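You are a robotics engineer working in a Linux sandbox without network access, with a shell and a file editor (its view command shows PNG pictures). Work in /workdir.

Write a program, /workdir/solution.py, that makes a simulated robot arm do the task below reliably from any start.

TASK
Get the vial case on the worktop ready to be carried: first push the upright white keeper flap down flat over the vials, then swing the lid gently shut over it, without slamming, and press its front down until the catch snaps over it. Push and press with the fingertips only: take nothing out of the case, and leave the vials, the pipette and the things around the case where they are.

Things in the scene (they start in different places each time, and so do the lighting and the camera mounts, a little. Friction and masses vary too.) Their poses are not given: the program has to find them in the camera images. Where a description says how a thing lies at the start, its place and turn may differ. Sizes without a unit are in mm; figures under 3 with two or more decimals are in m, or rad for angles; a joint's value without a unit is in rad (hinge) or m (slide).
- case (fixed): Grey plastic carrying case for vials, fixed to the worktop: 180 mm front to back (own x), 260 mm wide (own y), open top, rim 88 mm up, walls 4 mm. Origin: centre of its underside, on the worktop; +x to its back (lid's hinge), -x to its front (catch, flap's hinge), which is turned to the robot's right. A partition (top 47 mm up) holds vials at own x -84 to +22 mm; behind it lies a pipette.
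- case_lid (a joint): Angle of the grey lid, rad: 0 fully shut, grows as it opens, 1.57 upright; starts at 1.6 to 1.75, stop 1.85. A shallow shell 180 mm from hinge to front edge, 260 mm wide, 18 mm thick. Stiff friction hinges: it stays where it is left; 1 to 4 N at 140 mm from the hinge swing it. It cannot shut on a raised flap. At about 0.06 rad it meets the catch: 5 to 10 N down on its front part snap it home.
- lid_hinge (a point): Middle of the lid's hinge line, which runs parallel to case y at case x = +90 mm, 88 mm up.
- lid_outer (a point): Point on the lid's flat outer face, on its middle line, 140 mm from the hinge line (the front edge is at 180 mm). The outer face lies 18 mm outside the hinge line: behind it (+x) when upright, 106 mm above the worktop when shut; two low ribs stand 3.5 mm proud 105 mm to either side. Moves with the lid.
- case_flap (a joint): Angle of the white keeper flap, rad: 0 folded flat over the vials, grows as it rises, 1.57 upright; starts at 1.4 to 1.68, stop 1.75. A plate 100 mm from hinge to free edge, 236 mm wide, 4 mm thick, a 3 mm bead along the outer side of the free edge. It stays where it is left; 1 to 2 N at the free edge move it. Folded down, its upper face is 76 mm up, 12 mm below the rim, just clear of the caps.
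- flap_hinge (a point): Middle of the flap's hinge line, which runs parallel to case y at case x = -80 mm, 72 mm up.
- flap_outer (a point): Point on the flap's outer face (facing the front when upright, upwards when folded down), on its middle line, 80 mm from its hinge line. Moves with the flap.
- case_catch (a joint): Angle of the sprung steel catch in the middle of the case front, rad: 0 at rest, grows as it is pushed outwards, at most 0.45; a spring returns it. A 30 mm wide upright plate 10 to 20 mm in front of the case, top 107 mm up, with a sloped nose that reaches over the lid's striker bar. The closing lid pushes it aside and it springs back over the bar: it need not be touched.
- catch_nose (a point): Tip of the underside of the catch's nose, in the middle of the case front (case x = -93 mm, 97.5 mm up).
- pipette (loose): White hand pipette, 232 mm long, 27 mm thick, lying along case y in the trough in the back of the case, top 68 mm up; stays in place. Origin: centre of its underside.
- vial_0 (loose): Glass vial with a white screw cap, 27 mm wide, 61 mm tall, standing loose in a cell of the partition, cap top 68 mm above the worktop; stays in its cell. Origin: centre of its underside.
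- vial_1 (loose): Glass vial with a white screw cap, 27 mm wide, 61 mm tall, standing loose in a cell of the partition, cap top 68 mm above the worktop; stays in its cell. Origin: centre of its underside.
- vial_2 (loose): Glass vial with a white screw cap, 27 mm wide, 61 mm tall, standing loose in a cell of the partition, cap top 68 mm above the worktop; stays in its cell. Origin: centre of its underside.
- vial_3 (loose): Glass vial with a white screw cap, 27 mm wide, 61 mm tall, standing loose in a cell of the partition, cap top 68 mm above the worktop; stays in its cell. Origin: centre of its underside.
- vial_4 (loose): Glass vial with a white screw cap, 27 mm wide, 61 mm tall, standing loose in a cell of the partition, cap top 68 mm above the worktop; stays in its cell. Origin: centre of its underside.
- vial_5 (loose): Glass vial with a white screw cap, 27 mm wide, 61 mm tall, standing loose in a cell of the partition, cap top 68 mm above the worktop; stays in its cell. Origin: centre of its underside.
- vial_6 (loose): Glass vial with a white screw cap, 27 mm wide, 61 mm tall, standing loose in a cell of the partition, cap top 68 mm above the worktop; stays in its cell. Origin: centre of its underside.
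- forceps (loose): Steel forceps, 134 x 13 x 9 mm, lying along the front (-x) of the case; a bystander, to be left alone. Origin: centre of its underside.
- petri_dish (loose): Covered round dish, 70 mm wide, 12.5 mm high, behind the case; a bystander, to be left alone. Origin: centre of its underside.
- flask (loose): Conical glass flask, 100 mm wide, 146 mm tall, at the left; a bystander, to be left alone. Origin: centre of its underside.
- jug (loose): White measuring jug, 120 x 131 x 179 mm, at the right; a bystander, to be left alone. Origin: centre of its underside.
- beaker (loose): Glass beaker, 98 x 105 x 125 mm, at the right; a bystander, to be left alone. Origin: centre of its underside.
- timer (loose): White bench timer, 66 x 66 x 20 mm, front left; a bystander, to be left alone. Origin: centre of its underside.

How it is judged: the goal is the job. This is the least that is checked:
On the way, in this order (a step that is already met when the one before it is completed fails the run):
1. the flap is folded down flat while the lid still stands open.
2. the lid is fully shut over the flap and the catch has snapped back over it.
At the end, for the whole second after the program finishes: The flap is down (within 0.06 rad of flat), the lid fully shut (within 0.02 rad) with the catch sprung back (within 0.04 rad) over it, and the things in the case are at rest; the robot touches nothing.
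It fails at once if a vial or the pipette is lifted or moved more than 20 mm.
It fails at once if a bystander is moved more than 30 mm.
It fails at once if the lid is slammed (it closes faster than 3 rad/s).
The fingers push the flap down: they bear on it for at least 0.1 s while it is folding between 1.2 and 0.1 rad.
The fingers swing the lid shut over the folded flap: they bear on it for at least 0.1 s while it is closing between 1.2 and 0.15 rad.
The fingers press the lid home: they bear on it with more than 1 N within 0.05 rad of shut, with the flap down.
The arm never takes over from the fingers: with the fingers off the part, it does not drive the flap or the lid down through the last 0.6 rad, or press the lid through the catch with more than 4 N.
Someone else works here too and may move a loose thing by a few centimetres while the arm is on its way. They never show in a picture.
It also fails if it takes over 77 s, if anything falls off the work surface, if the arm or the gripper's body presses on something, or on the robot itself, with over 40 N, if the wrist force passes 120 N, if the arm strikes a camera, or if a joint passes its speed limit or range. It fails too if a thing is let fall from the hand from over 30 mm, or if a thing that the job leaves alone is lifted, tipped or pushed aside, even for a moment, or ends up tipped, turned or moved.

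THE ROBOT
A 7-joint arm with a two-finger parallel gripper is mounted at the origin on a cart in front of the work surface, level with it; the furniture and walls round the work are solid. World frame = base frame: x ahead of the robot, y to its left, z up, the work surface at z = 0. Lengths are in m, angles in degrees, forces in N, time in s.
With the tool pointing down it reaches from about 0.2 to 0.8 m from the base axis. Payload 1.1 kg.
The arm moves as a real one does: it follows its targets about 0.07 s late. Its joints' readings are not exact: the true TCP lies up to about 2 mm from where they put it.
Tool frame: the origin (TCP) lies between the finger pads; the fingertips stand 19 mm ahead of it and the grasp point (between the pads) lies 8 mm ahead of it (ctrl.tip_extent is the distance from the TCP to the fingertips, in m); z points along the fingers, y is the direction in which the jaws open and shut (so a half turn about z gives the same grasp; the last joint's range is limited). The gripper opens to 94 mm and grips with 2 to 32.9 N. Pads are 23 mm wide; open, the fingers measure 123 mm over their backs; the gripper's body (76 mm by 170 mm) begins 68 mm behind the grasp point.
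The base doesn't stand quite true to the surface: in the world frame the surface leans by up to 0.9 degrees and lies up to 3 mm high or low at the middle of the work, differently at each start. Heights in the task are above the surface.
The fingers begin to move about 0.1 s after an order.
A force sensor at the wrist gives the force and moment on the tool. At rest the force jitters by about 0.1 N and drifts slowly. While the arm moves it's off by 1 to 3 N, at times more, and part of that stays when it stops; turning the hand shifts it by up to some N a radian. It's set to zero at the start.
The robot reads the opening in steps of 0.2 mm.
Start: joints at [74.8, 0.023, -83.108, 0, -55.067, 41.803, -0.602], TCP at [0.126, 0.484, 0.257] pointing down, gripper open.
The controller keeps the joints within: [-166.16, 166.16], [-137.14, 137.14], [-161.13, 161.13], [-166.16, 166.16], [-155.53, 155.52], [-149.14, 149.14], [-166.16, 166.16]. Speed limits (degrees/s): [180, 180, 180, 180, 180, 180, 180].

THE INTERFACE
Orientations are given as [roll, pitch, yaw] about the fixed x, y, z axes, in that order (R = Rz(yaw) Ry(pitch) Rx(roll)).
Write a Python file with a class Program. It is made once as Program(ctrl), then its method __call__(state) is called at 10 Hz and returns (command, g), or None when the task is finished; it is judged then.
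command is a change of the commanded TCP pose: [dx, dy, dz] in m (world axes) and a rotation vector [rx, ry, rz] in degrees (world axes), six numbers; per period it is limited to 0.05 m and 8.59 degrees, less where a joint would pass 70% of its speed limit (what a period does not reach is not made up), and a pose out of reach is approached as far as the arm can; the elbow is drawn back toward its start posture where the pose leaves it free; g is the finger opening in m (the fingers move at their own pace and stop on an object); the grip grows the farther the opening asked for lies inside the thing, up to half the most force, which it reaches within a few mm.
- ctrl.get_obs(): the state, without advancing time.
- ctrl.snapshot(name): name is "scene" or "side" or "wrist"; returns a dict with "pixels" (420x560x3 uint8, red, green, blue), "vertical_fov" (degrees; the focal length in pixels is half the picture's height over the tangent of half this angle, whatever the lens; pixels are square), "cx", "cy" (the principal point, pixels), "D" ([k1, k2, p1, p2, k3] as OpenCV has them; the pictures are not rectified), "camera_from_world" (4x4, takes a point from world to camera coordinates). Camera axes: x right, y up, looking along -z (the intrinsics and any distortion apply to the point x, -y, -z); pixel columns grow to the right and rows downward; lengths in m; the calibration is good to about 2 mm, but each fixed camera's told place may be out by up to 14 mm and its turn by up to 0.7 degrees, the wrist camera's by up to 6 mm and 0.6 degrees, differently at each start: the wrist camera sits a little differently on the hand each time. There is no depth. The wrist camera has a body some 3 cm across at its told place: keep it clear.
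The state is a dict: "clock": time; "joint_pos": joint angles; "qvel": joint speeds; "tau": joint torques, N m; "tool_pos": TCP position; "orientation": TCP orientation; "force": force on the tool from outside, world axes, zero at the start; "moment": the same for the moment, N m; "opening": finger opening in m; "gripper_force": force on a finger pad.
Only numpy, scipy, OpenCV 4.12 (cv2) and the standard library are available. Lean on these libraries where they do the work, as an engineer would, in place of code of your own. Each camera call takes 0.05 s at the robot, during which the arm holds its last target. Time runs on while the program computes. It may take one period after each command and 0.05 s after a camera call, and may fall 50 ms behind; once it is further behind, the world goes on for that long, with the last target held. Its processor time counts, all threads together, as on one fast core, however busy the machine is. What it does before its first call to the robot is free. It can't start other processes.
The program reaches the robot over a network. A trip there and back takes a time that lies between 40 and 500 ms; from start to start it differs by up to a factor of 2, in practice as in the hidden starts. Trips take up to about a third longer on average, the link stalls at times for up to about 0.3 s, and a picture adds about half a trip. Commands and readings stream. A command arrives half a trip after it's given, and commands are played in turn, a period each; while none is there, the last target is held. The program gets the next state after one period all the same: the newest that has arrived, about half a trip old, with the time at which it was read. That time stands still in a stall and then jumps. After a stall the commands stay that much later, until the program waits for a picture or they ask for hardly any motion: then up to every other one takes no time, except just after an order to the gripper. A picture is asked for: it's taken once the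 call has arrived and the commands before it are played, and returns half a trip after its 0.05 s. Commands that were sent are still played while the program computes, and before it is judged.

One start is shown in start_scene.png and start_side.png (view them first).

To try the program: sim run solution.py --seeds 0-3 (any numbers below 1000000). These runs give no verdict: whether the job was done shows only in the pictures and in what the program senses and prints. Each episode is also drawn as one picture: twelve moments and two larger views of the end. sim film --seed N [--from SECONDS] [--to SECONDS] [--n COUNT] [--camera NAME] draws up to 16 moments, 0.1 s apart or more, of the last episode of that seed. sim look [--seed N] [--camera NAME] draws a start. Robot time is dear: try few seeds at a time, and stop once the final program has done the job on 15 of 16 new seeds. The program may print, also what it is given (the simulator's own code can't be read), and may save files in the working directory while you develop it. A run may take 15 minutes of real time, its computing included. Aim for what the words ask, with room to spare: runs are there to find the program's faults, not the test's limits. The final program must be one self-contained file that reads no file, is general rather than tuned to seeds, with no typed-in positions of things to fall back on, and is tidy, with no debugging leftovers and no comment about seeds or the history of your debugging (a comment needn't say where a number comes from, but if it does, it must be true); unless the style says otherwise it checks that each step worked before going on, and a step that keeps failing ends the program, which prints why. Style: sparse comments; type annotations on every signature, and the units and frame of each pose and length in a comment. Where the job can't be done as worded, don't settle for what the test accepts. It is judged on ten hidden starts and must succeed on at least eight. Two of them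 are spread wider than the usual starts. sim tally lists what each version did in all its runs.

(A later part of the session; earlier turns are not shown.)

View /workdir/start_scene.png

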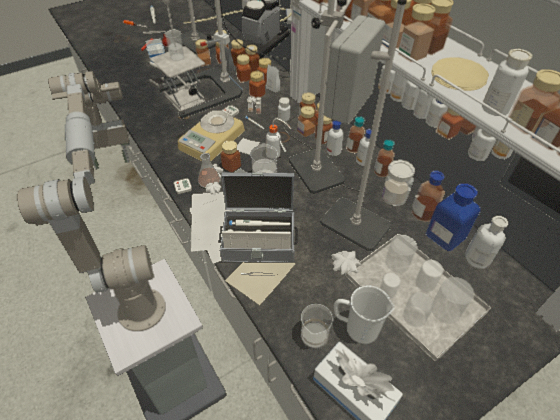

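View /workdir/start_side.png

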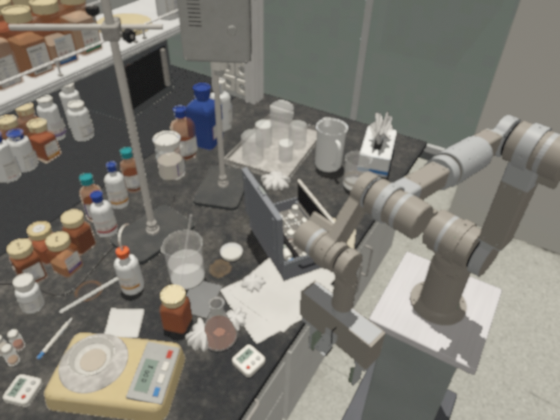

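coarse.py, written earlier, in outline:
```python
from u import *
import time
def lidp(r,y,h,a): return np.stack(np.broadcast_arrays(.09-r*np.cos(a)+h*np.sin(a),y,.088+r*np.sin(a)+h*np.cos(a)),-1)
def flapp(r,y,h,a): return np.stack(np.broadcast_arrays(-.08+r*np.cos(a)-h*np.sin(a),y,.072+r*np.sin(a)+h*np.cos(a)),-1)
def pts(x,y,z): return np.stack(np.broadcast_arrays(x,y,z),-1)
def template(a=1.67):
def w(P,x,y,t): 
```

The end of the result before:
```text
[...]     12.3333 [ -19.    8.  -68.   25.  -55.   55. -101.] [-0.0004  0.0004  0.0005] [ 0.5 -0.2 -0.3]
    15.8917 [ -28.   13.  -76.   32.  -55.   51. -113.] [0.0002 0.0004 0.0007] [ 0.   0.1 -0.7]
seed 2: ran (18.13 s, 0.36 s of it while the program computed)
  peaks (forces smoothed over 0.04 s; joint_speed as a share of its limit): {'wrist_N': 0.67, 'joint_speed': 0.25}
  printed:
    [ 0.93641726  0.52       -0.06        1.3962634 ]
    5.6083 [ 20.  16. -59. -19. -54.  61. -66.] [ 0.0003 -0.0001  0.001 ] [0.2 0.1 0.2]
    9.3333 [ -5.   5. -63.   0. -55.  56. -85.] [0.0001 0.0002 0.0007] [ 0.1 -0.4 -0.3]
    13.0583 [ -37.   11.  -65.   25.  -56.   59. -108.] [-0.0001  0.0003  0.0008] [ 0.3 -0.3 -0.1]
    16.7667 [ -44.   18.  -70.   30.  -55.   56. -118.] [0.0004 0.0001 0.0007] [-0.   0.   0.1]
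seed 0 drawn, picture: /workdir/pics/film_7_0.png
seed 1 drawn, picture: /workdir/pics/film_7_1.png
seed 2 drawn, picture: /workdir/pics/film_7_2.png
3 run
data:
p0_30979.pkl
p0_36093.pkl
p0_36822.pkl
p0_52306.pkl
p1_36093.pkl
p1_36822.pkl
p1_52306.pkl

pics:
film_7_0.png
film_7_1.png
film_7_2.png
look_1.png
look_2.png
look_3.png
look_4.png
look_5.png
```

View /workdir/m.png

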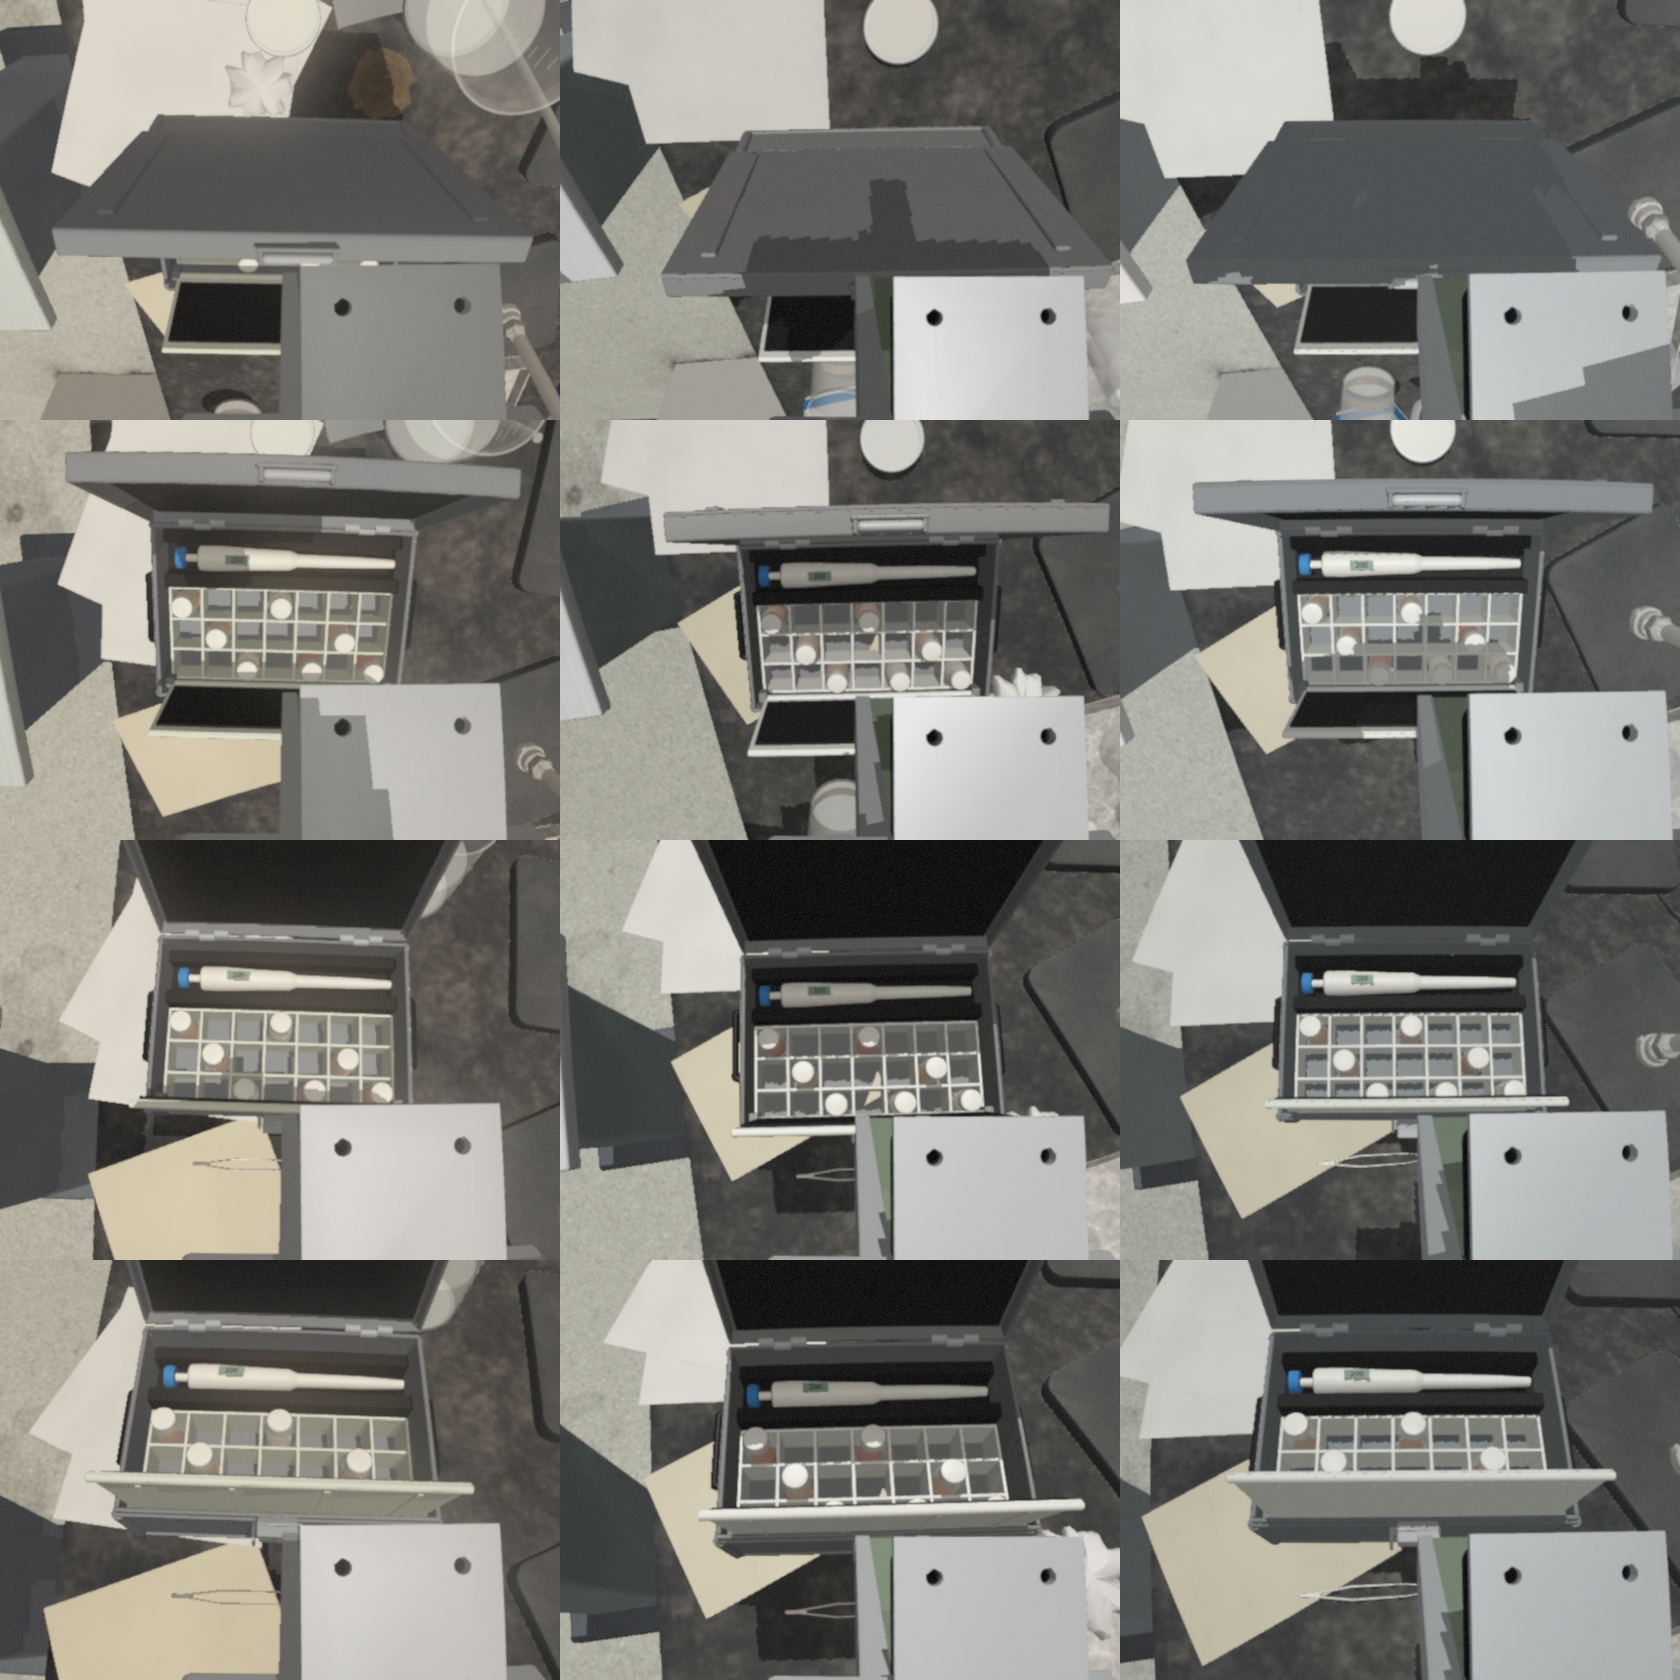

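```bash
cd /workdir; cat > meas.py <<'E'
from coarse import *
from scipy.optimize import least_squares
from scipy.spatial.transform import Rotation as Ro
sc,c,shots,log=pickle.load(open('data/p1_52306.pkl','rb'))
out=[]
for k in (1,2,3):
    s=shots[k]['wrist']; I=s['pixels'][:320,:,::-1].astype('f4')/255
    out.append(cv2.resize((I**.55*255).astype('u1'),None,fx=2.5,fy=2.5,interpolation=cv2.INTER_CUBIC))
cv2.imwrite('m.png',np.vstack([out[0],out[2]]))
E
python3 meas.py
```

View /workdir/m.png

View /workdir/pics/film_7_0.png

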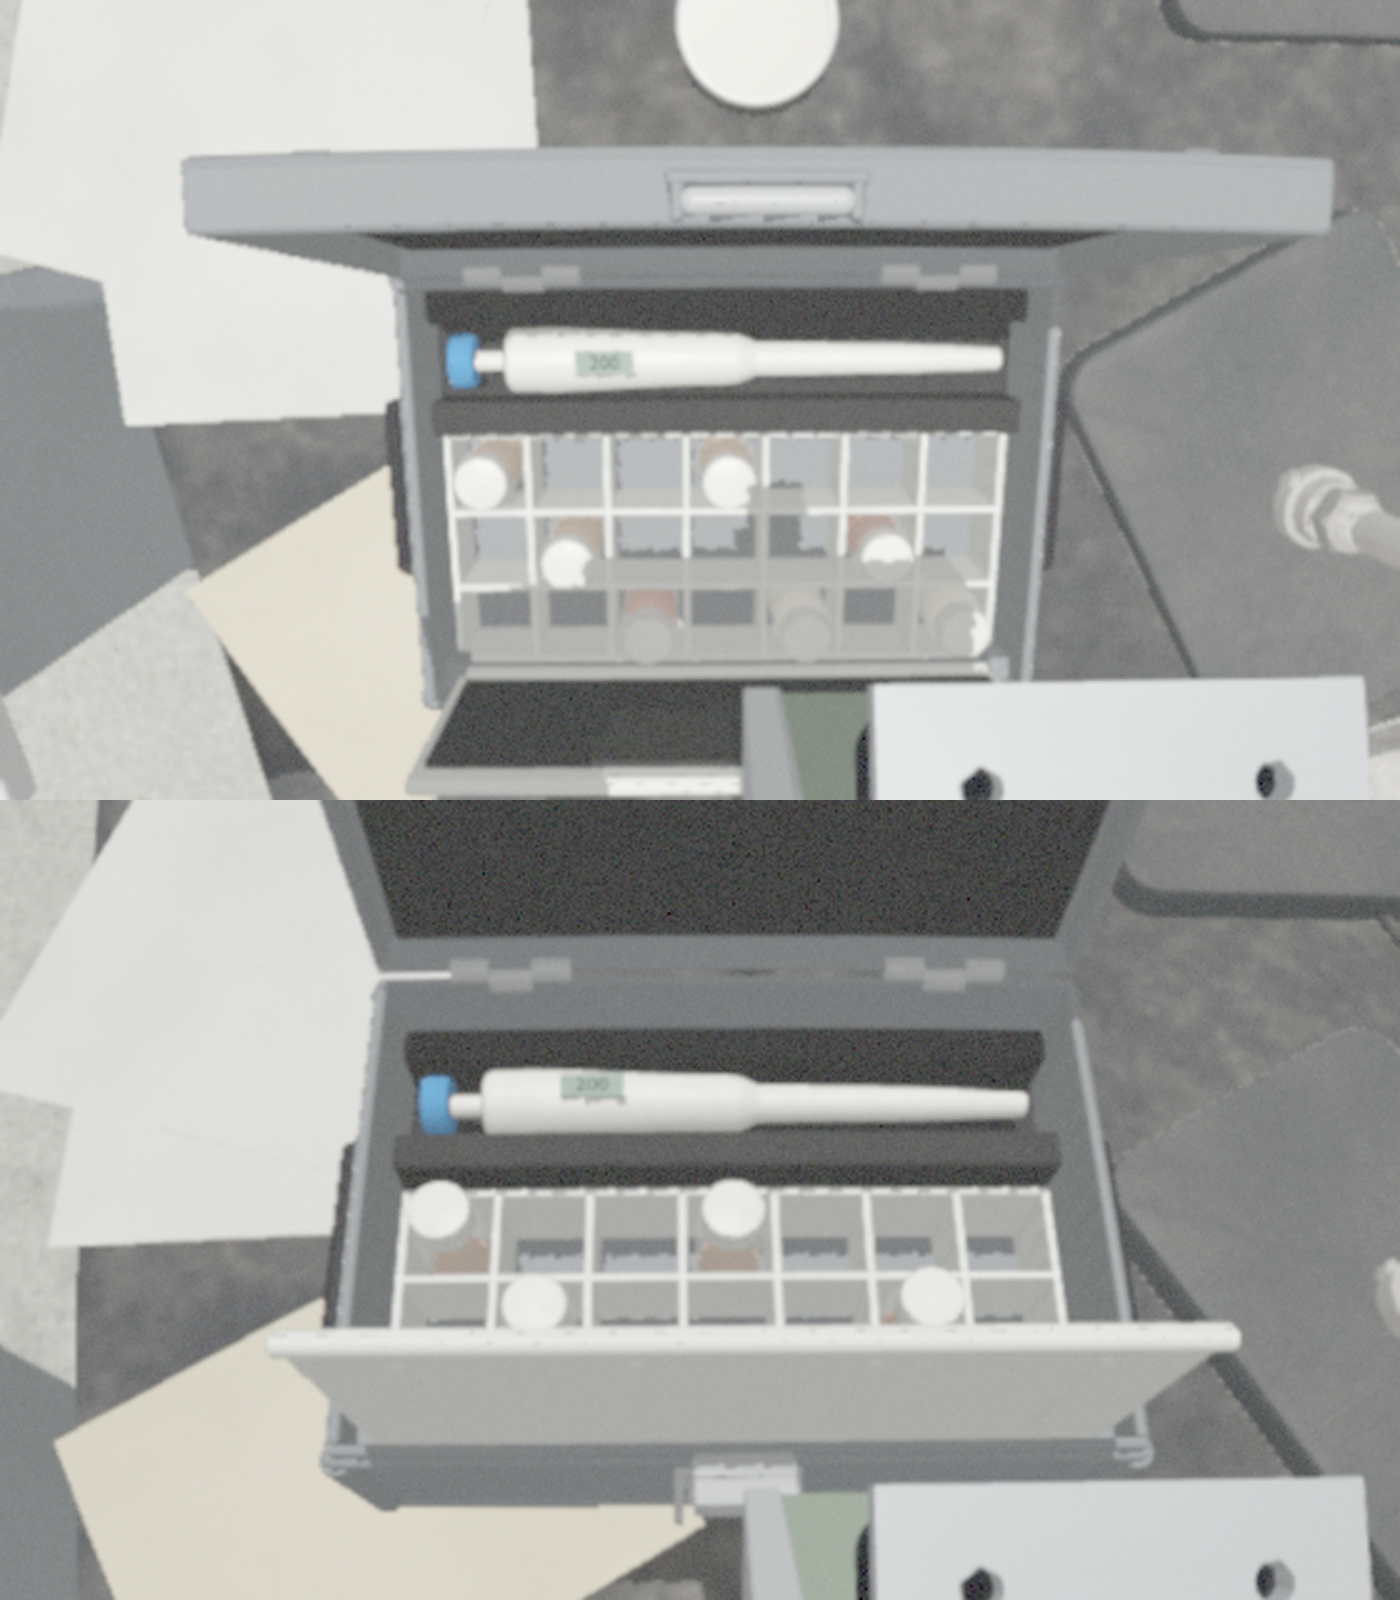

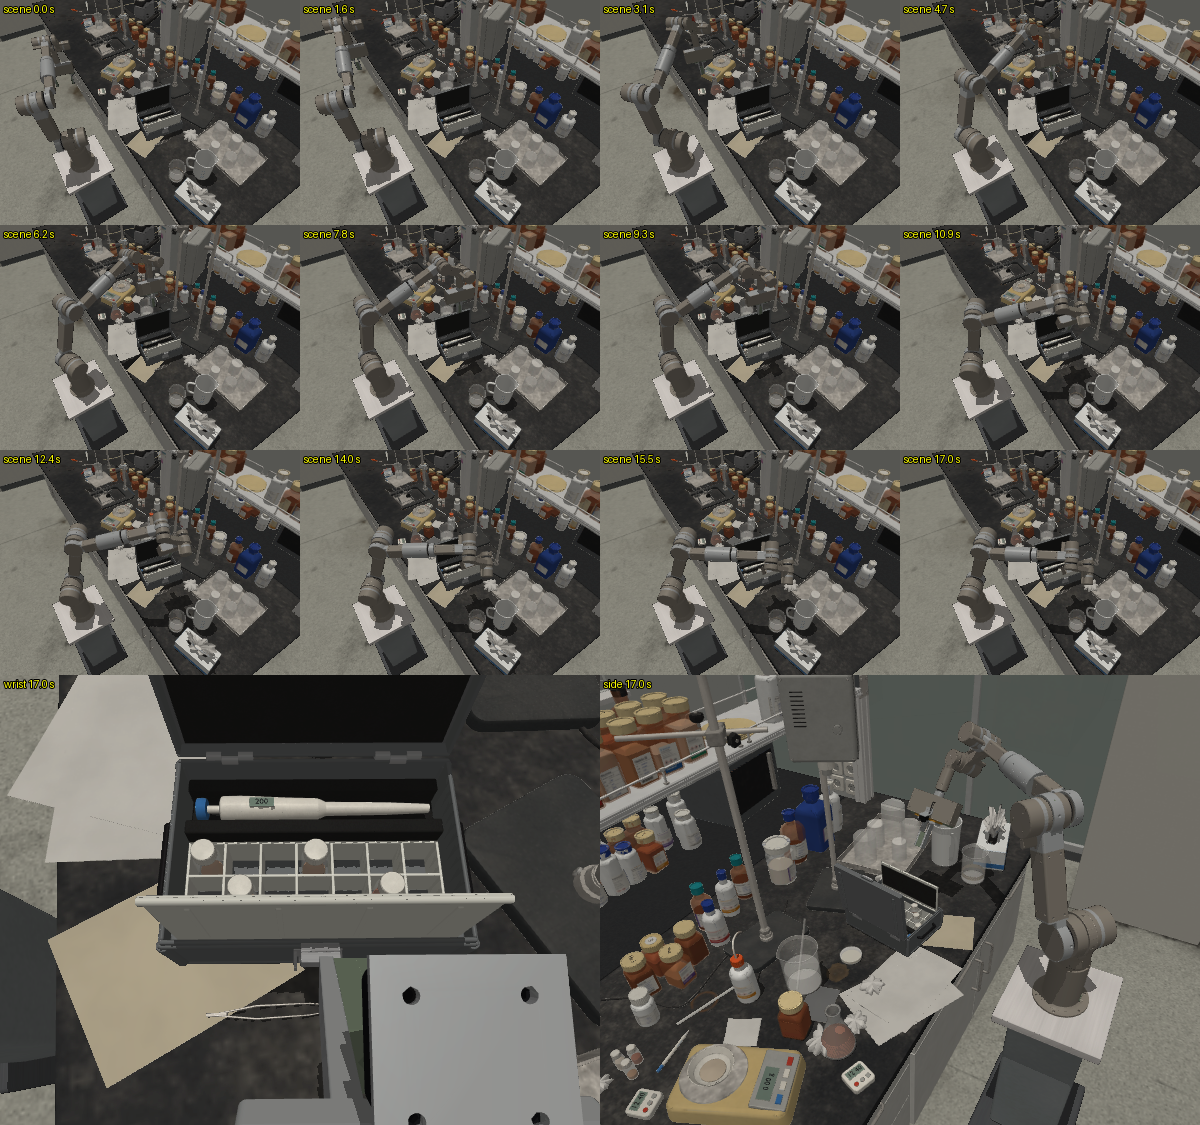

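```bash
cd /workdir; cat > meas.py <<'E'
from coarse import *
from scipy.optimize import least_squares
from scipy.spatial.transform import Rotation as Ro
np.set_printoptions(precision=4,suppress=True,linewidth=150)
sc,c,shots,log=pickle.load(open('data/p1_52306.pkl','rb'))
def obs(p):
    la,fa,px,py,x0,lr,ly,tx,tz,ty=p[4:14]
    return [(1,lidp(.18,.13,.018,la),(182,159)),(1,lidp(.18,-.13,.018,la),(1333,160)),(1,lidp(.18,.13,0,la),(186,233)),(1,lidp(.18,-.13,0,la),(1330,231)),
    (1,[x0,3.5*py,.047],(447,436)),(1,[x0,-3.5*py,.047],(1004,434)),(1,[x0-px,3.5*py,.047],(452,513)),(1,[x0-px,-3.5*py,.047],(999,511)),(1,[x0-2*px,3.5*py,.047],(457,587)),(1,[x0-2*px,-3.5*py,.047],(993,583)),(1,[x0-px,.5*py,.047],(687,512)),
    (3,[x0,-3.5*py,.047],(1045,390)),(3,[x0-px,3.5*py,.047],(398,478)),(3,[x0-px,-3.5*py,.047],(1057,475)),(3,[x0-px,.5*py,.047],(683,477)),(3,[x0,.5*py,.047],(682,391)),
    (3,flapp(.098,.118,.003,fa),(268,543)),(3,flapp(.098,-.118,.003,fa),(1240,536)),(1,flapp(.1,.118,.002,fa),(408,785)),
    (3,[.09,.13,.088],(374,184)),(3,[.09,-.13,.088],(1076,184)),(3,[-.09,.13,.088],(327,650)),(3,[-.09,-.13,.088],(1148,647)),(1,[-.09,.13,.088],(424,706)),
    (3,lidp(lr,ly,.008,la),(398,138)),(3,lidp(lr,-ly,.008,la),(1055,136)),
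    (3,[tx,ty,tz],(406,232)),(3,[tx,-ty,tz],(1042,231)),(1,[tx,ty,tz],(426,292)),(1,[tx,-ty,tz],(1028,290))]
def f(p):
    r=[proj(shots[k]['wrist'],w(np.array(P,float),p[0],p[1],p[3])+[0,0,p[2]])-((np.array(uv)+.5)/2.5-.5) for k,P,uv in obs(p)]
    return np.ravel(r)
r=least_squares(f,[c[0],c[1],0,c[2],1.67,1.5,.035,.035,.021,.012,.122,.086,.06,.126]); print(r.x); print(r.fun.reshape(-1,2).round(1).T)
d=pickle.load(open('data/p0_52306.pkl','rb'))
cv2.imwrite('m.png',np.hstack([cv2.resize(d['scene']['pixels'][0:230,260:460,::-1],None,fx=3,fy=3),cv2.resize(d['side']['pixels'][0:230,0:280,::-1],None,fx=3,fy=3)]))
E
python3 meas.py
```

View /workdir/m.png

```text
[ 0.5731 -0.04    0.0013  1.4014  1.6648  1.5585  0.0351  0.035   0.0214  0.0114  0.1198  0.0846  0.0608  0.1249]
[[-1.7 -3.3 -1.5 -3.8  0.7 -0.5  0.7 -0.7  0.7 -0.5 -0.1  2.4  0.9  2.1  0.7  1.1 -1.2 -0.9 -1.3  2.1  1.7 -1.7  2.9  1.8  1.6  1.6  1.2  2.   0.4
  -0.4]
 [-1.4 -1.9  1.5  1.7 -0.2 -0.3 -0.2 -0.4 -0.2  0.4 -0.3  0.4  0.   0.2 -0.2 -0.1  0.1  1.2 -1.8 -2.9 -3.2  1.9  1.2  0.  -0.2  0.4  0.1  0.1 -0.2
  -0.2]]
```

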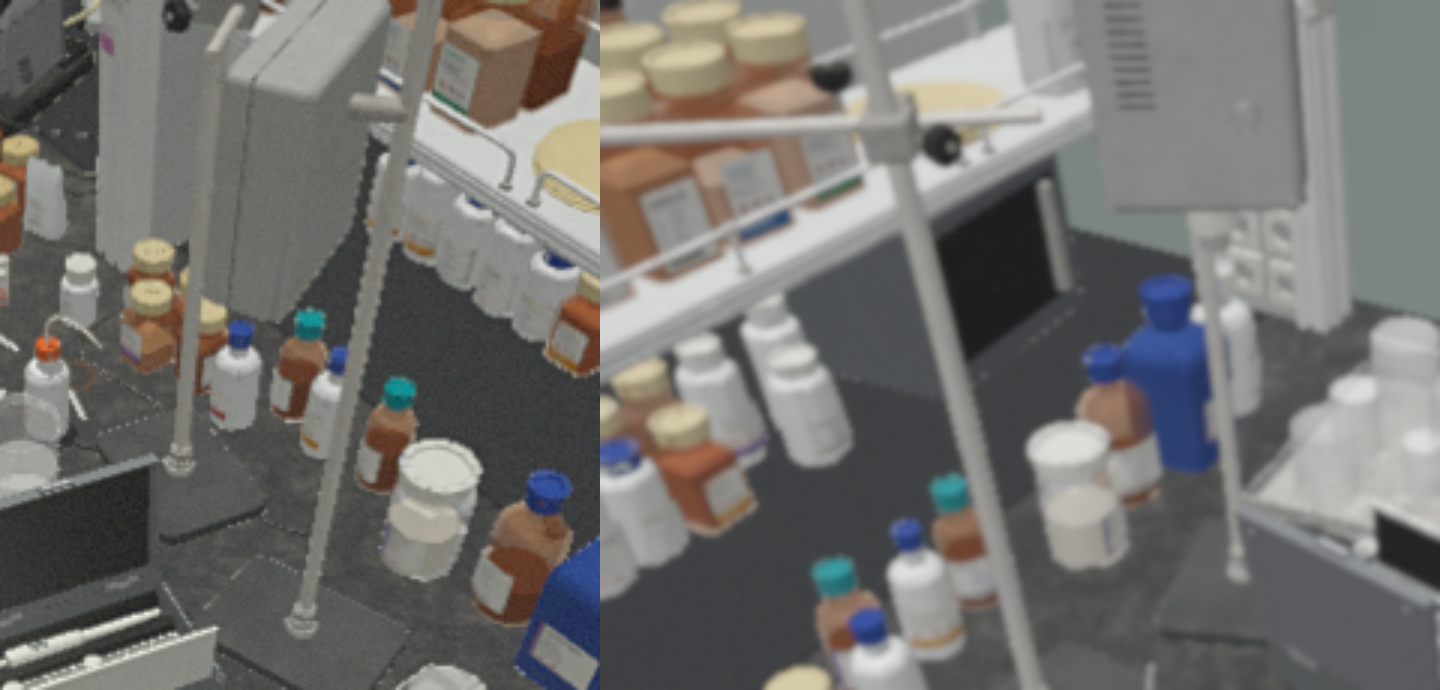

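```bash
cd /workdir; cat > meas2.py <<'E'
from coarse import *
from scipy.optimize import least_squares
from scipy.spatial.transform import Rotation as Ro
np.set_printoptions(precision=4,suppress=True,linewidth=150)
d=pickle.load(open('data/p0_52306.pkl','rb'))
for a,b in (((332,100),(235,68)),((331,15),(146,38)),((360,208),(212,191)),((319,153),(152,232))):
    r=least_squares(lambda P:np.r_[proj(d['scene'],P)-a,proj(d['side'],P)-b],[.8,0,.4]); print(r.x,r.fun)
# kinematics
L=[s for f in glob.glob('data/p1_*') for s in pickle.load(open(f,'rb'))[3]]
Q=np.radians([s['joint_pos'] for s in L]); P=np.array([s['tool_pos'] for s in L]); R=Ro.from_euler('xyz',[s['orientation'] for s in L],degrees=True)
import itertools
E=np.eye(3); res=[]
for ax in itertools.product([1,-1],[1,-1],range(6),[1,-1],[1,-1],[1,-1]):
    A=[E[2],E[1]*ax[0],E[1]*ax[1],E[ax[2]%3]*(1 if ax[2]<3 else -1),E[1]*ax[3],E[1]*ax[4],E[2]*ax[5]]
    r=Ro.identity(len(Q)); Rs=[]
    for i in range(7): r=r*Ro.from_rotvec(Q[:,i:i+1]*A[i]); Rs.append(r.as_matrix())
    o=r.inv()*R; res.append(((o*o[0].inv()).magnitude().max(),ax,Rs))
e,ax,Rs=min(res,key=lambda t:t[0]); print(e,ax)
M=np.concatenate(Rs,2).reshape(-1,21); x=np.linalg.lstsq(M,P.ravel(),rcond=1e-6)[0]; print(x.reshape(7,3),abs(M@x-P.ravel()).max())
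print(np.diff([s['clock'] for s in L[:130]]).round(2))
E
python3 meas2.py
```

```text
[ 0.6936 -0.0514  0.5532] [-2.8854  4.6794 -3.6811 -3.8943]
[0.8253 0.1419 0.6846] [-3.261   7.4734 -3.8459 -5.4271]
[ 0.8568 -0.0855  0.005 ] [-1.3362  1.6762 -1.5748 -1.3319]
[0.8795 0.2266 0.0438] [-2.3553  3.1303 -2.2512 -2.0231]
1.2030788712597235e-15 (1, -1, 2, -1, 1, 1)
[[-0.      0.0036  0.2528]
 [ 0.      0.0036  0.325 ]
 [-0.      0.0036  0.2105]
 [-0.     -0.0019  0.2105]
 [ 0.     -0.0019  0.1228]
 [ 0.     -0.0019  0.1396]
 [ 0.     -0.      0.1396]] 1.5543122344752192e-15
[  0.57   0.11   0.09   0.1    0.11   0.08   0.12   0.1    0.1    0.08   0.12   0.09   0.11   0.1    0.1    0.1    0.09   0.11   0.1    0.1    0.09
   0.11   0.08   0.12   0.1    0.09   0.11   0.1    0.09   0.11   0.1    0.1    0.08   0.12   0.1    0.08   0.1    0.12   0.09   0.11   0.1    0.73
   0.11   0.09   0.11   0.09   0.11   0.08   0.12   0.1    0.09   0.12   0.08   0.12   0.1    0.1    0.1    0.1    0.1    0.09   0.1    0.11   0.1
   0.1    0.08   0.12   0.09   0.11   0.09   0.11   0.78   0.1    0.1    0.09   0.1    0.1    0.11   0.09   0.11   0.09   0.11   0.08   0.12   0.1
   0.1    0.08   0.11   0.1    0.1    0.11   0.09   0.1    0.1    0.11   0.1    0.09   0.1    0.1    0.11   0.73   0.1    0.11   0.1    0.1    0.1
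   0.1    0.09   0.09   0.12   0.1    0.1    0.1    0.1    0.08   0.11   0.1    0.1    0.11   0.1    0.1    0.09   0.11   0.07   0.12   0.11   0.1
   0.1    0.09 -15.22]
```

```bash
cd /workdir; cat > solution.py <<'E'
"""Fold the vial case's keeper flap, swing its lid shut and press it until it latches.

Lengths are in m, angles in rad, forces in N and times in s unless noted.
World frame: the robot's base. Case frame: origin under the case's centre, +x towards
the lid's hinge, z up; its +y side is the one nearer the robot.
"""
from collections.abc import Callable, Generator
from dataclasses import dataclass
from typing import Any

import cv2
import numpy as np
from scipy.optimize import minimize
from scipy.spatial.transform import Rotation

Command = tuple[np.ndarray, float]  # TCP step (world, m and degrees), finger opening (m)
Motion = Generator[Command, None, Any]
Pose = tuple[np.ndarray, Rotation]  # TCP position (m) and orientation, world frame

PERIOD = 0.1  # s
UP = np.array([0.0, 0.0, 1.0])
ATTEMPTS = 3

CELL = 0.035  # m, pitch of the partition's 7 x 3 cells
GRID_BACK, GRID_TOP = 0.021, 0.047  # m, case x of its rearmost wall and case z of its top
TIP_HALF_WIDTH = 0.009  # m, along tool x

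# Case y (m) and sideways lean (rad) that keep the raised hand on the robot's side,
# away from the stands beyond the case.
NEAR_SIDE, NEAR_LEAN = 0.055, np.radians(12)
CLEAR_HEIGHT = 0.315  # m, case z at which the fingertips pass over the open lid

FLAP_LEAN = np.radians(-22)  # keeps the wrist camera off the open lid
FLAP_RADIUS, LID_RADIUS = 0.074, 0.150  # m, from the hinge to the middle of the fingertips
BUMP_FORCE, FLAP_FORCE, LATCH_FORCE = 18.0, 6.0, 17.0  # N


class StepFailed(Exception):
    """A step did not have its expected result."""


def points(x: Any, y: Any, z: Any) -> np.ndarray:
    """Broadcast three coordinates into an (n, 3) array, keeping their unit and frame."""
    return np.stack(np.broadcast_arrays(x, y, z), -1).reshape(-1, 3)


@dataclass(frozen=True)
class Leaf:
    """A plate hinged parallel to case y."""

    x: float  # m, hinge line, case frame
    z: float  # m, hinge line, case frame
    direction: int  # sign of case x in which the shut plate extends
    face: float  # m, outer face's offset from the hinge line

    def at(self, angle: float, radius: Any, y: Any, out: float) -> np.ndarray:
        """Case-frame points (m), `radius` m along the plate and `out` m outside its hinge."""
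        c, s = np.cos(angle), np.sin(angle)
        return points(self.x + self.direction * (radius * c - out * s), y,
                      self.z + radius * s + out * c)


FLAP = Leaf(x=-0.080, z=0.072, direction=1, face=0.004)
LID = Leaf(x=0.090, z=0.088, direction=-1, face=0.018)


@dataclass
class Case:
    origin: np.ndarray  # m, world frame
    yaw: float  # rad, about world z

    def to_world(self, local: np.ndarray) -> np.ndarray:
        """Take points (m) from the case frame to the world frame."""
        return Rotation.from_euler("z", self.yaw).apply(local) + self.origin


class View:
    """A picture's log brightness, with the camera's calibration."""

    def __init__(self, shot: dict[str, Any], blur_px: float) -> None:
        grey = cv2.cvtColor(shot["pixels"], cv2.COLOR_RGB2GRAY).astype(np.float32)
        self.image = cv2.GaussianBlur(np.log(grey + 15), (0, 0), blur_px)
        self.focal = grey.shape[0] / 2 / np.tan(np.radians(shot["vertical_fov"]) / 2)
        self.centre = np.array([shot["cx"], shot["cy"]])
        self.from_world = np.asarray(shot["camera_from_world"])
        matrix = np.array([[self.focal, 0, shot["cx"]], [0, self.focal, shot["cy"]], [0, 0, 1]])
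        maps = cv2.initUndistortRectifyMap(matrix, np.asarray(shot["D"]), None, matrix,
                                           grey.shape[::-1], cv2.CV_32FC1)
        self.image = cv2.remap(self.image, *maps, cv2.INTER_CUBIC,
                               borderMode=cv2.BORDER_REPLICATE)

    def sample(self, world: np.ndarray) -> np.ndarray:
        """Log brightness at an (m, n, 3) array of world points (m)."""
        camera = world @ self.from_world[:3, :3].T + self.from_world[:3, 3]
        pixels = self.centre + camera[..., :2] / camera[..., 2:] * [-self.focal, self.focal]
        return cv2.remap(self.image, pixels.astype(np.float32), None, cv2.INTER_LINEAR,
                         borderMode=cv2.BORDER_REPLICATE)


def search(score: Callable[[np.ndarray, float], np.ndarray], origins: np.ndarray,
           yaws: np.ndarray) -> tuple[Case, float]:
    """The best pairing of origins (m, world) and yaws (rad), with its score."""
    scores = np.array([score(origins, yaw) for yaw in yaws])
    i, j = np.unravel_index(scores.argmax(), scores.shape)
    return Case(origins[j], float(yaws[i])), float(scores[i, j])


def find_case(shot: dict[str, Any]) -> tuple[Case, float]:
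    """Rough pose from the scene picture, by correlation with the open case's shades."""
    lid_angle, flap_angle = 1.67, 1.54  # middles of their starting ranges
    y = np.linspace(-0.1, 0.1, 7)
    radius = np.linspace(0.025, 0.155, 4)[:, None]
    patches = [  # case-frame points (m) and their relative log brightness
        (LID.at(lid_angle, radius, 1.08 * y, 0.004), 0.0),  # black liner
        (LID.at(lid_angle, 0.18, y, 0.009), 1.0),  # lid's top edge
        (LID.at(lid_angle, radius, [-0.132, 0.132], 0.0), 0.8),  # lid's sides
        (points(0.086, y, 0.08), 0.7),  # back wall
        (points(0.054, y, 0.06), 1.6),  # pipette
        (FLAP.at(flap_angle, np.array([[0.04], [0.08]]), y, FLAP.face), 1.6),
        (points(-0.09, y, [[0.025], [0.06]]), 0.7),  # front wall
    ]
    model = np.vstack([patch for patch, _ in patches])
    shades = np.concatenate([np.full(len(patch), shade) for patch, shade in patches])
    shades = (shades - shades.mean()) / shades.std()
    view = View(shot, 1.2)

    def correlation(origins: np.ndarray, yaw: float) -> np.ndarray:
        seen = view.sample(Case(origins[:, None], yaw).to_world(model))
        return seen @ shades / len(shades) / (seen.std(axis=1) + 0.02)

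    worktop = points(np.arange(0.3, 0.8, 0.01)[:, None], np.arange(-0.35, 0.35, 0.01), 0.0)
    return search(correlation, worktop, np.radians(np.arange(15, 150, 5)))


def fit_partition(shot: dict[str, Any], guess: Case) -> tuple[Case, float]:
    """Exact pose from a wrist picture, by the bright tops of the partition's walls."""
    along_x = points(GRID_BACK - CELL * np.linspace(0.15, 1.85, 6)[:, None],
                     CELL * np.arange(-3.5, 4), GRID_TOP)
    along_y = points(GRID_BACK - CELL * np.arange(3)[:, None],
                     CELL * np.arange(-3.25, 3.5, 0.5), GRID_TOP)
    walls = np.vstack([along_x, along_y])  # m, case frame
    across = np.repeat([[0, 0.004, 0], [0.004, 0, 0]], [len(along_x), len(along_y)], axis=0)
    across[:, 1] *= np.sign(walls[:, 1])
    outer = np.isclose(walls[:, 0], GRID_BACK) | np.isclose(abs(walls[:, 1]), 3.5 * CELL)
    model = np.vstack([walls, walls - across, walls + across])
    view = View(shot, 1.0)

    def contrast(origins: np.ndarray, yaw: float) -> np.ndarray:
        seen = view.sample(Case(origins[:, None], yaw).to_world(model))
        wall, inside, outside = np.split(seen, 3, axis=1)
        ridges = np.tanh((wall - np.maximum(inside, outside)) / 0.15).clip(0)
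        # The dark surround tells the grid from itself shifted by a cell.
        border = np.tanh((wall - outside)[:, outer] / 0.7)
        return (ridges.mean(axis=1) + border.mean(axis=1)) / 2

    def cost(pose: np.ndarray) -> float:
        return -float(contrast(pose[None, :3], pose[3])[0])

    span = np.arange(-0.045, 0.046, 0.003)
    rough, _ = search(contrast, guess.origin + points(span[:, None], span, 0.0),
                      guess.yaw + np.radians(np.arange(-10, 10.1, 1.25)))
    start = np.append(rough.origin, rough.yaw)
    simplex = start + np.vstack([np.zeros(4), np.diag([0.002, 0.002, 0.005, 0.01])])
    fit = minimize(cost, start, method="Nelder-Mead", options={"initial_simplex": simplex})
    return Case(fit.x[:3], float(fit.x[3])), -float(fit.fun)


class Program:
    def __init__(self, ctrl: Any) -> None:
        self.ctrl = ctrl
        self.state = ctrl.get_obs()
        self.target = self.measured_pose()
        self.case: Case | None = None
        self.motion = self.run()

    def __call__(self, state: dict[str, Any]) -> Command | None:
        self.state = state
        return next(self.motion, None)

    def run(self) -> Motion:
        try:
            for step in (self.locate, self.fold_flap, self.swing_lid, self.latch_lid):
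                yield from self.attempt(step)
            print("Done: the flap is down and the lid is latched.")
        except StepFailed as failure:
            print(f"Stopped: {failure}")

    def attempt(self, step: Callable[[], Motion]) -> Motion:
        for _ in range(ATTEMPTS):
            try:
                return (yield from step())
            except StepFailed as failure:
                print(f"{step.__name__} failed: {failure}")
                yield from self.rise()
        raise StepFailed(f"{step.__name__} failed {ATTEMPTS} times")

    # Steps of the job. Fingertip positions are in m in the case frame.

    def locate(self) -> Motion:
        rough, score = find_case(self.ctrl.snapshot("scene"))
        if score < 0.7:
            raise StepFailed(f"no open case in the scene picture (match {score:.2f})")
        self.case = rough
        yield from self.rise()
        fits = []
        for x, lean in ((-0.03, np.radians(-12)), (-0.10, np.radians(-25))):
            yield from self.travel(self.hand([x, NEAR_SIDE, CLEAR_HEIGHT], lean, NEAR_LEAN))
            self.case, score = fit_partition(self.ctrl.snapshot("wrist"), self.case)
            if score < 0.5:
                raise StepFailed(f"no partition in the wrist picture (match {score:.2f})")
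            fits.append(self.case)
        first, second = fits
        if (np.linalg.norm(first.origin - second.origin) > 0.01
                or abs(first.yaw - second.yaw) > 0.04):
            raise StepFailed("the two wrist pictures disagree about the case's pose")
        self.case = Case((first.origin + second.origin) / 2, (first.yaw + second.yaw) / 2)
        self.case.origin[2] /= 2  # the camera and the nominal worktop are about equally sure

    def fold_flap(self) -> Motion:
        def pose(angle: float, gap: float = 0.0) -> Pose:  # gap: m off the flap
            return self.against(FLAP, angle, FLAP_RADIUS, 0.0, gap, FLAP_LEAN, 0.0)

        widest, nearly_flat = 1.75, 0.12
        position, orientation = pose(widest, 0.015)
        yield from self.move((position + 0.06 * UP, orientation))
        yield from self.travel((position, orientation), speed=0.1)
        yield from self.follow(lambda s: pose(widest + s * (nearly_flat - widest),
                                              0.015 * max(0.0, 1 - 4 * s)), 4.0)
        yield from self.settle()
        flat = pose(0.0)[0][2]
        error = (yield from self.press(FLAP_FORCE, flat - 0.015)) - flat
        if abs(error) > 0.008:
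            raise StepFailed(f"the flap stopped {error * 1000:+.0f} mm from flat")
        self.case.origin[2] += error  # touch gives the case's height better than sight
        yield from self.move(pose(0.0, 0.04), speed=0.1)

    def swing_lid(self) -> Motion:
        widest, nearly_shut = 1.75, 0.13

        def pose(s: float) -> Pose:  # s: share of the swing
            return self.against(LID, widest + s * (nearly_shut - widest), LID_RADIUS, NEAR_SIDE,
                                0.018 * max(0.0, 1 - 6 * s), np.radians(17) * (1 - s),
                                NEAR_LEAN * (1 - s))

        yield from self.move(self.hand([-0.02, NEAR_SIDE, CLEAR_HEIGHT], FLAP_LEAN, NEAR_LEAN))
        yield from self.travel(self.hand([0.175, NEAR_SIDE, CLEAR_HEIGHT], 0.0, NEAR_LEAN))
        yield from self.travel(pose(0.0), speed=0.1)
        yield from self.follow(pose, 6.0)
        yield from self.settle()
        yield from self.move((self.target[0] + 0.02 * UP, self.target[1]), speed=0.1)

    def latch_lid(self) -> Motion:
        def pose(gap: float) -> Pose:  # gap: m above the shut lid
            return self.against(LID, 0.0, LID_RADIUS, 0.0, gap, 0.0, 0.0)

        yield from self.travel(pose(0.04), speed=0.1)
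        unloaded = self.state["force"][2]
        yield from self.move(pose(0.012), speed=0.025)
        shut = pose(0.0)[0][2]
        error = (yield from self.press(unloaded + LATCH_FORCE, shut - 0.015)) - shut
        if abs(error) > 0.003:
            raise StepFailed(f"the lid stopped {error * 1000:+.0f} mm from shut")
        yield from self.move(pose(0.01), speed=0.025)
        yield from self.travel(pose(0.10))

    # Hand poses

    def measured_pose(self) -> Pose:
        return (np.array(self.state["tool_pos"]),
                Rotation.from_euler("xyz", self.state["orientation"], degrees=True))

    def hand(self, tips: Any, lean: float, side_lean: float) -> Pose:
        """TCP pose with the fingertips at `tips` (m, case frame), camera towards case +x.

        The wrist leans from the vertical by `lean` to case +x and `side_lean` to case +y.
        """
        orientation = Rotation.from_euler("ZXY", [self.case.yaw, -side_lean, np.pi + lean])
        tcp = self.case.to_world(np.asarray(tips)) - orientation.apply(self.ctrl.tip_extent * UP)
        return tcp, orientation

    def against(self, leaf: Leaf, angle: float, radius: float, y: float, gap: float,
                lean: float, side_lean: float) -> Pose:
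        """TCP pose with the fingertips `gap` m off the leaf's outer face, at case y (m)."""
        corner = TIP_HALF_WIDTH * abs(np.sin(angle + leaf.direction * lean))
        return self.hand(leaf.at(angle, radius, y, leaf.face + corner + gap)[0], lean, side_lean)

    # Motions, all with the fingers shut

    def command(self, pose: Pose) -> Command:
        shift = pose[0] - self.target[0]
        turn = (pose[1] * self.target[1].inv()).as_rotvec(degrees=True)
        self.target = pose
        return np.concatenate([shift, turn]), 0.0

    def follow(self, path: Callable[[float], Pose], duration: float) -> Motion:
        """Ease along `path` from 0 to 1, giving up if the hand bumps into something."""
        limit = np.linalg.norm(self.state["force"]) + BUMP_FORCE
        for phase in np.linspace(0, np.pi, int(np.ceil(duration / PERIOD)) + 1)[1:]:
            force = np.linalg.norm(self.state["force"])
            if force > limit:
                raise StepFailed(f"the hand met {force:.0f} N on its way")
            yield self.command(path((1 - np.cos(phase)) / 2))

    def move(self, goal: Pose, speed: float = 0.2) -> Motion:
        """Go straight to `goal` at a mean `speed` (m/s)."""
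        position, orientation = self.target
        shift, turn = goal[0] - position, goal[1] * orientation.inv()
        duration = max(np.linalg.norm(shift) / speed, turn.magnitude() / 0.35, 0.5)
        yield from self.follow(lambda s: (position + s * shift, turn ** s * orientation), duration)

    def settle(self) -> Motion:
        """Hold until three distinct readings in a row show the arm at rest."""
        still = set()
        for _ in range(25):
            yield self.command(self.target)
            if np.abs(self.state["qvel"]).max() > 1.0:  # degrees/s
                still.clear()
            else:
                still.add(self.state["clock"])
            if len(still) >= 3:
                return

    def travel(self, goal: Pose, speed: float = 0.2) -> Motion:
        """Move through free space at `speed` (m/s) and check the arrival."""
        yield from self.move(goal, speed)
        yield from self.settle()
        miss = np.linalg.norm(self.state["tool_pos"] - goal[0])
        if miss > 0.006:
            raise StepFailed(f"the hand stopped {miss * 1000:.0f} mm from its goal")

    def rise(self) -> Motion:
        """Lift the hand straight up from where it really is, clear of the open lid."""
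        yield from self.settle()
        self.target = position, orientation = self.measured_pose()
        height = CLEAR_HEIGHT + self.ctrl.tip_extent
        yield from self.move((np.append(position[:2], height), orientation), speed=0.12)

    def press(self, force: float, lowest: float) -> Motion:
        """Creep down until `force` pushes back; `lowest` and the result are TCP world z (m)."""
        while self.state["force"][2] < force:
            if self.target[0][2] < lowest:
                raise StepFailed("nothing firm under the fingertips")
            yield self.command((self.target[0] - 0.004 * PERIOD * UP, self.target[1]))
        yield from self.settle()
        return float(self.state["tool_pos"][2])
E
cat > t.py <<'E'
from solution import *
import pickle,glob,time
np.set_printoptions(precision=4,suppress=True)
for f in sorted(glob.glob('data/p1_*')):
    sc,c,shots,log=pickle.load(open(f,'rb')); t=time.process_time(); g,s=find_case(sc); print(g,s,time.process_time()-t)
    for k in (1,2,3):
        t=time.process_time(); print('  ',fit_partition(shots[k]['wrist'],g),time.process_time()-t)
E
python3 t.py
cat > dbg_tail.py <<'E'

import pickle
_P=Program
class _C:
    def __init__(s,c): s.c=c; s.shots=[]; s.tip_extent=c.tip_extent
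    def get_obs(s): return s.c.get_obs()
    def snapshot(s,n): d=s.c.snapshot(n); s.shots.append((n,d)); return d
_fc,_fp=find_case,fit_partition
def find_case(*a): r=_fc(*a); print('scene',r[0].origin.round(3),round(np.degrees(r[0].yaw),1),round(r[1],2)); return r
def fit_partition(*a): r=_fp(*a); print('wrist',r[0].origin.round(4),round(np.degrees(r[0].yaw),1),round(r[1],2)); return r
class Program(_P):
    def __init__(s,c): s.log=[]; s.tag=''; super().__init__(_C(c))
    def attempt(s,step): s.tag=step.__name__; yield from super().attempt(step)
    def press(s,f,low,*a):
        z=yield from super().press(f,low,*a); print('press',s.tag,'err mm',round((z-low-.015)*1000,1),'F',s.state['force'].round(1),'t',round(s.state['clock'],1)); return z
    def __call__(s,st):
        r=super().__call__(st); s.log.append(dict(st,tag=s.tag,tgt=s.target[0].copy()))
        if r is None:
            k=int(s.ctrl.shots[0][1]['pixels'].sum())%100000; Q=np.array([l['joint_pos'] for l in s.log]); print('id',k,'qmin',Q.min(0).round(),'qmax',Q.max(0).round())
            pickle.dump((s.ctrl.shots,s.log,(s.case.origin,s.case.yaw)),open('/workdir/data/r_%d.pkl'%k,'wb'))
        return r
E
```

```text
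Case(origin=array([0.53, 0.11, 0.  ]), yaw=1.5707963267948966) 0.8840923748130941 0.5974537900000001
   (Case(origin=array([0.5126, 0.0681, 0.0004]), yaw=1.5429809931498761), 0.5778565406799316) 0.33793485999999984
   (Case(origin=array([ 0.5128,  0.1026, -0.0018]), yaw=1.5402811839910557), 0.7658802270889282) 0.34351832000000027
   (Case(origin=array([ 0.5128,  0.1043, -0.0041]), yaw=1.5324825932348132), 0.6842920184135437) 0.35903222999999995
Case(origin=array([ 0.52, -0.06,  0.  ]), yaw=1.3962634015954636) 0.9047482913891767 0.6356954300000002
   (Case(origin=array([ 0.5304, -0.0834, -0.0021]), yaw=1.421869237660775), 0.7126867771148682) 0.34252538899999996
   (Case(origin=array([ 0.5292, -0.0825, -0.0052]), yaw=1.42351864967286), 0.8805842399597168) 0.34407615000000025
   (Case(origin=array([ 0.5291, -0.0817, -0.0068]), yaw=1.4221453470616208), 0.8471342325210571) 0.3322931499999999
Case(origin=array([ 0.58, -0.03,  0.  ]), yaw=1.3962634015954636) 0.9100067853183099 0.5571863699999993
   (Case(origin=array([ 0.5725, -0.0396,  0.0039]), yaw=1.4053819599434405), 0.6653571128845215) 0.29447911000000015
   (Case(origin=array([ 0.5718, -0.0395,  0.0009]), yaw=1.4023462008597054), 0.8689922094345093) 0.29821374000000045
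   (Case(origin=array([ 0.5722, -0.0385, -0.001 ]), yaw=1.4006313546045586), 0.7171173095703125) 0.33292566999999984
```

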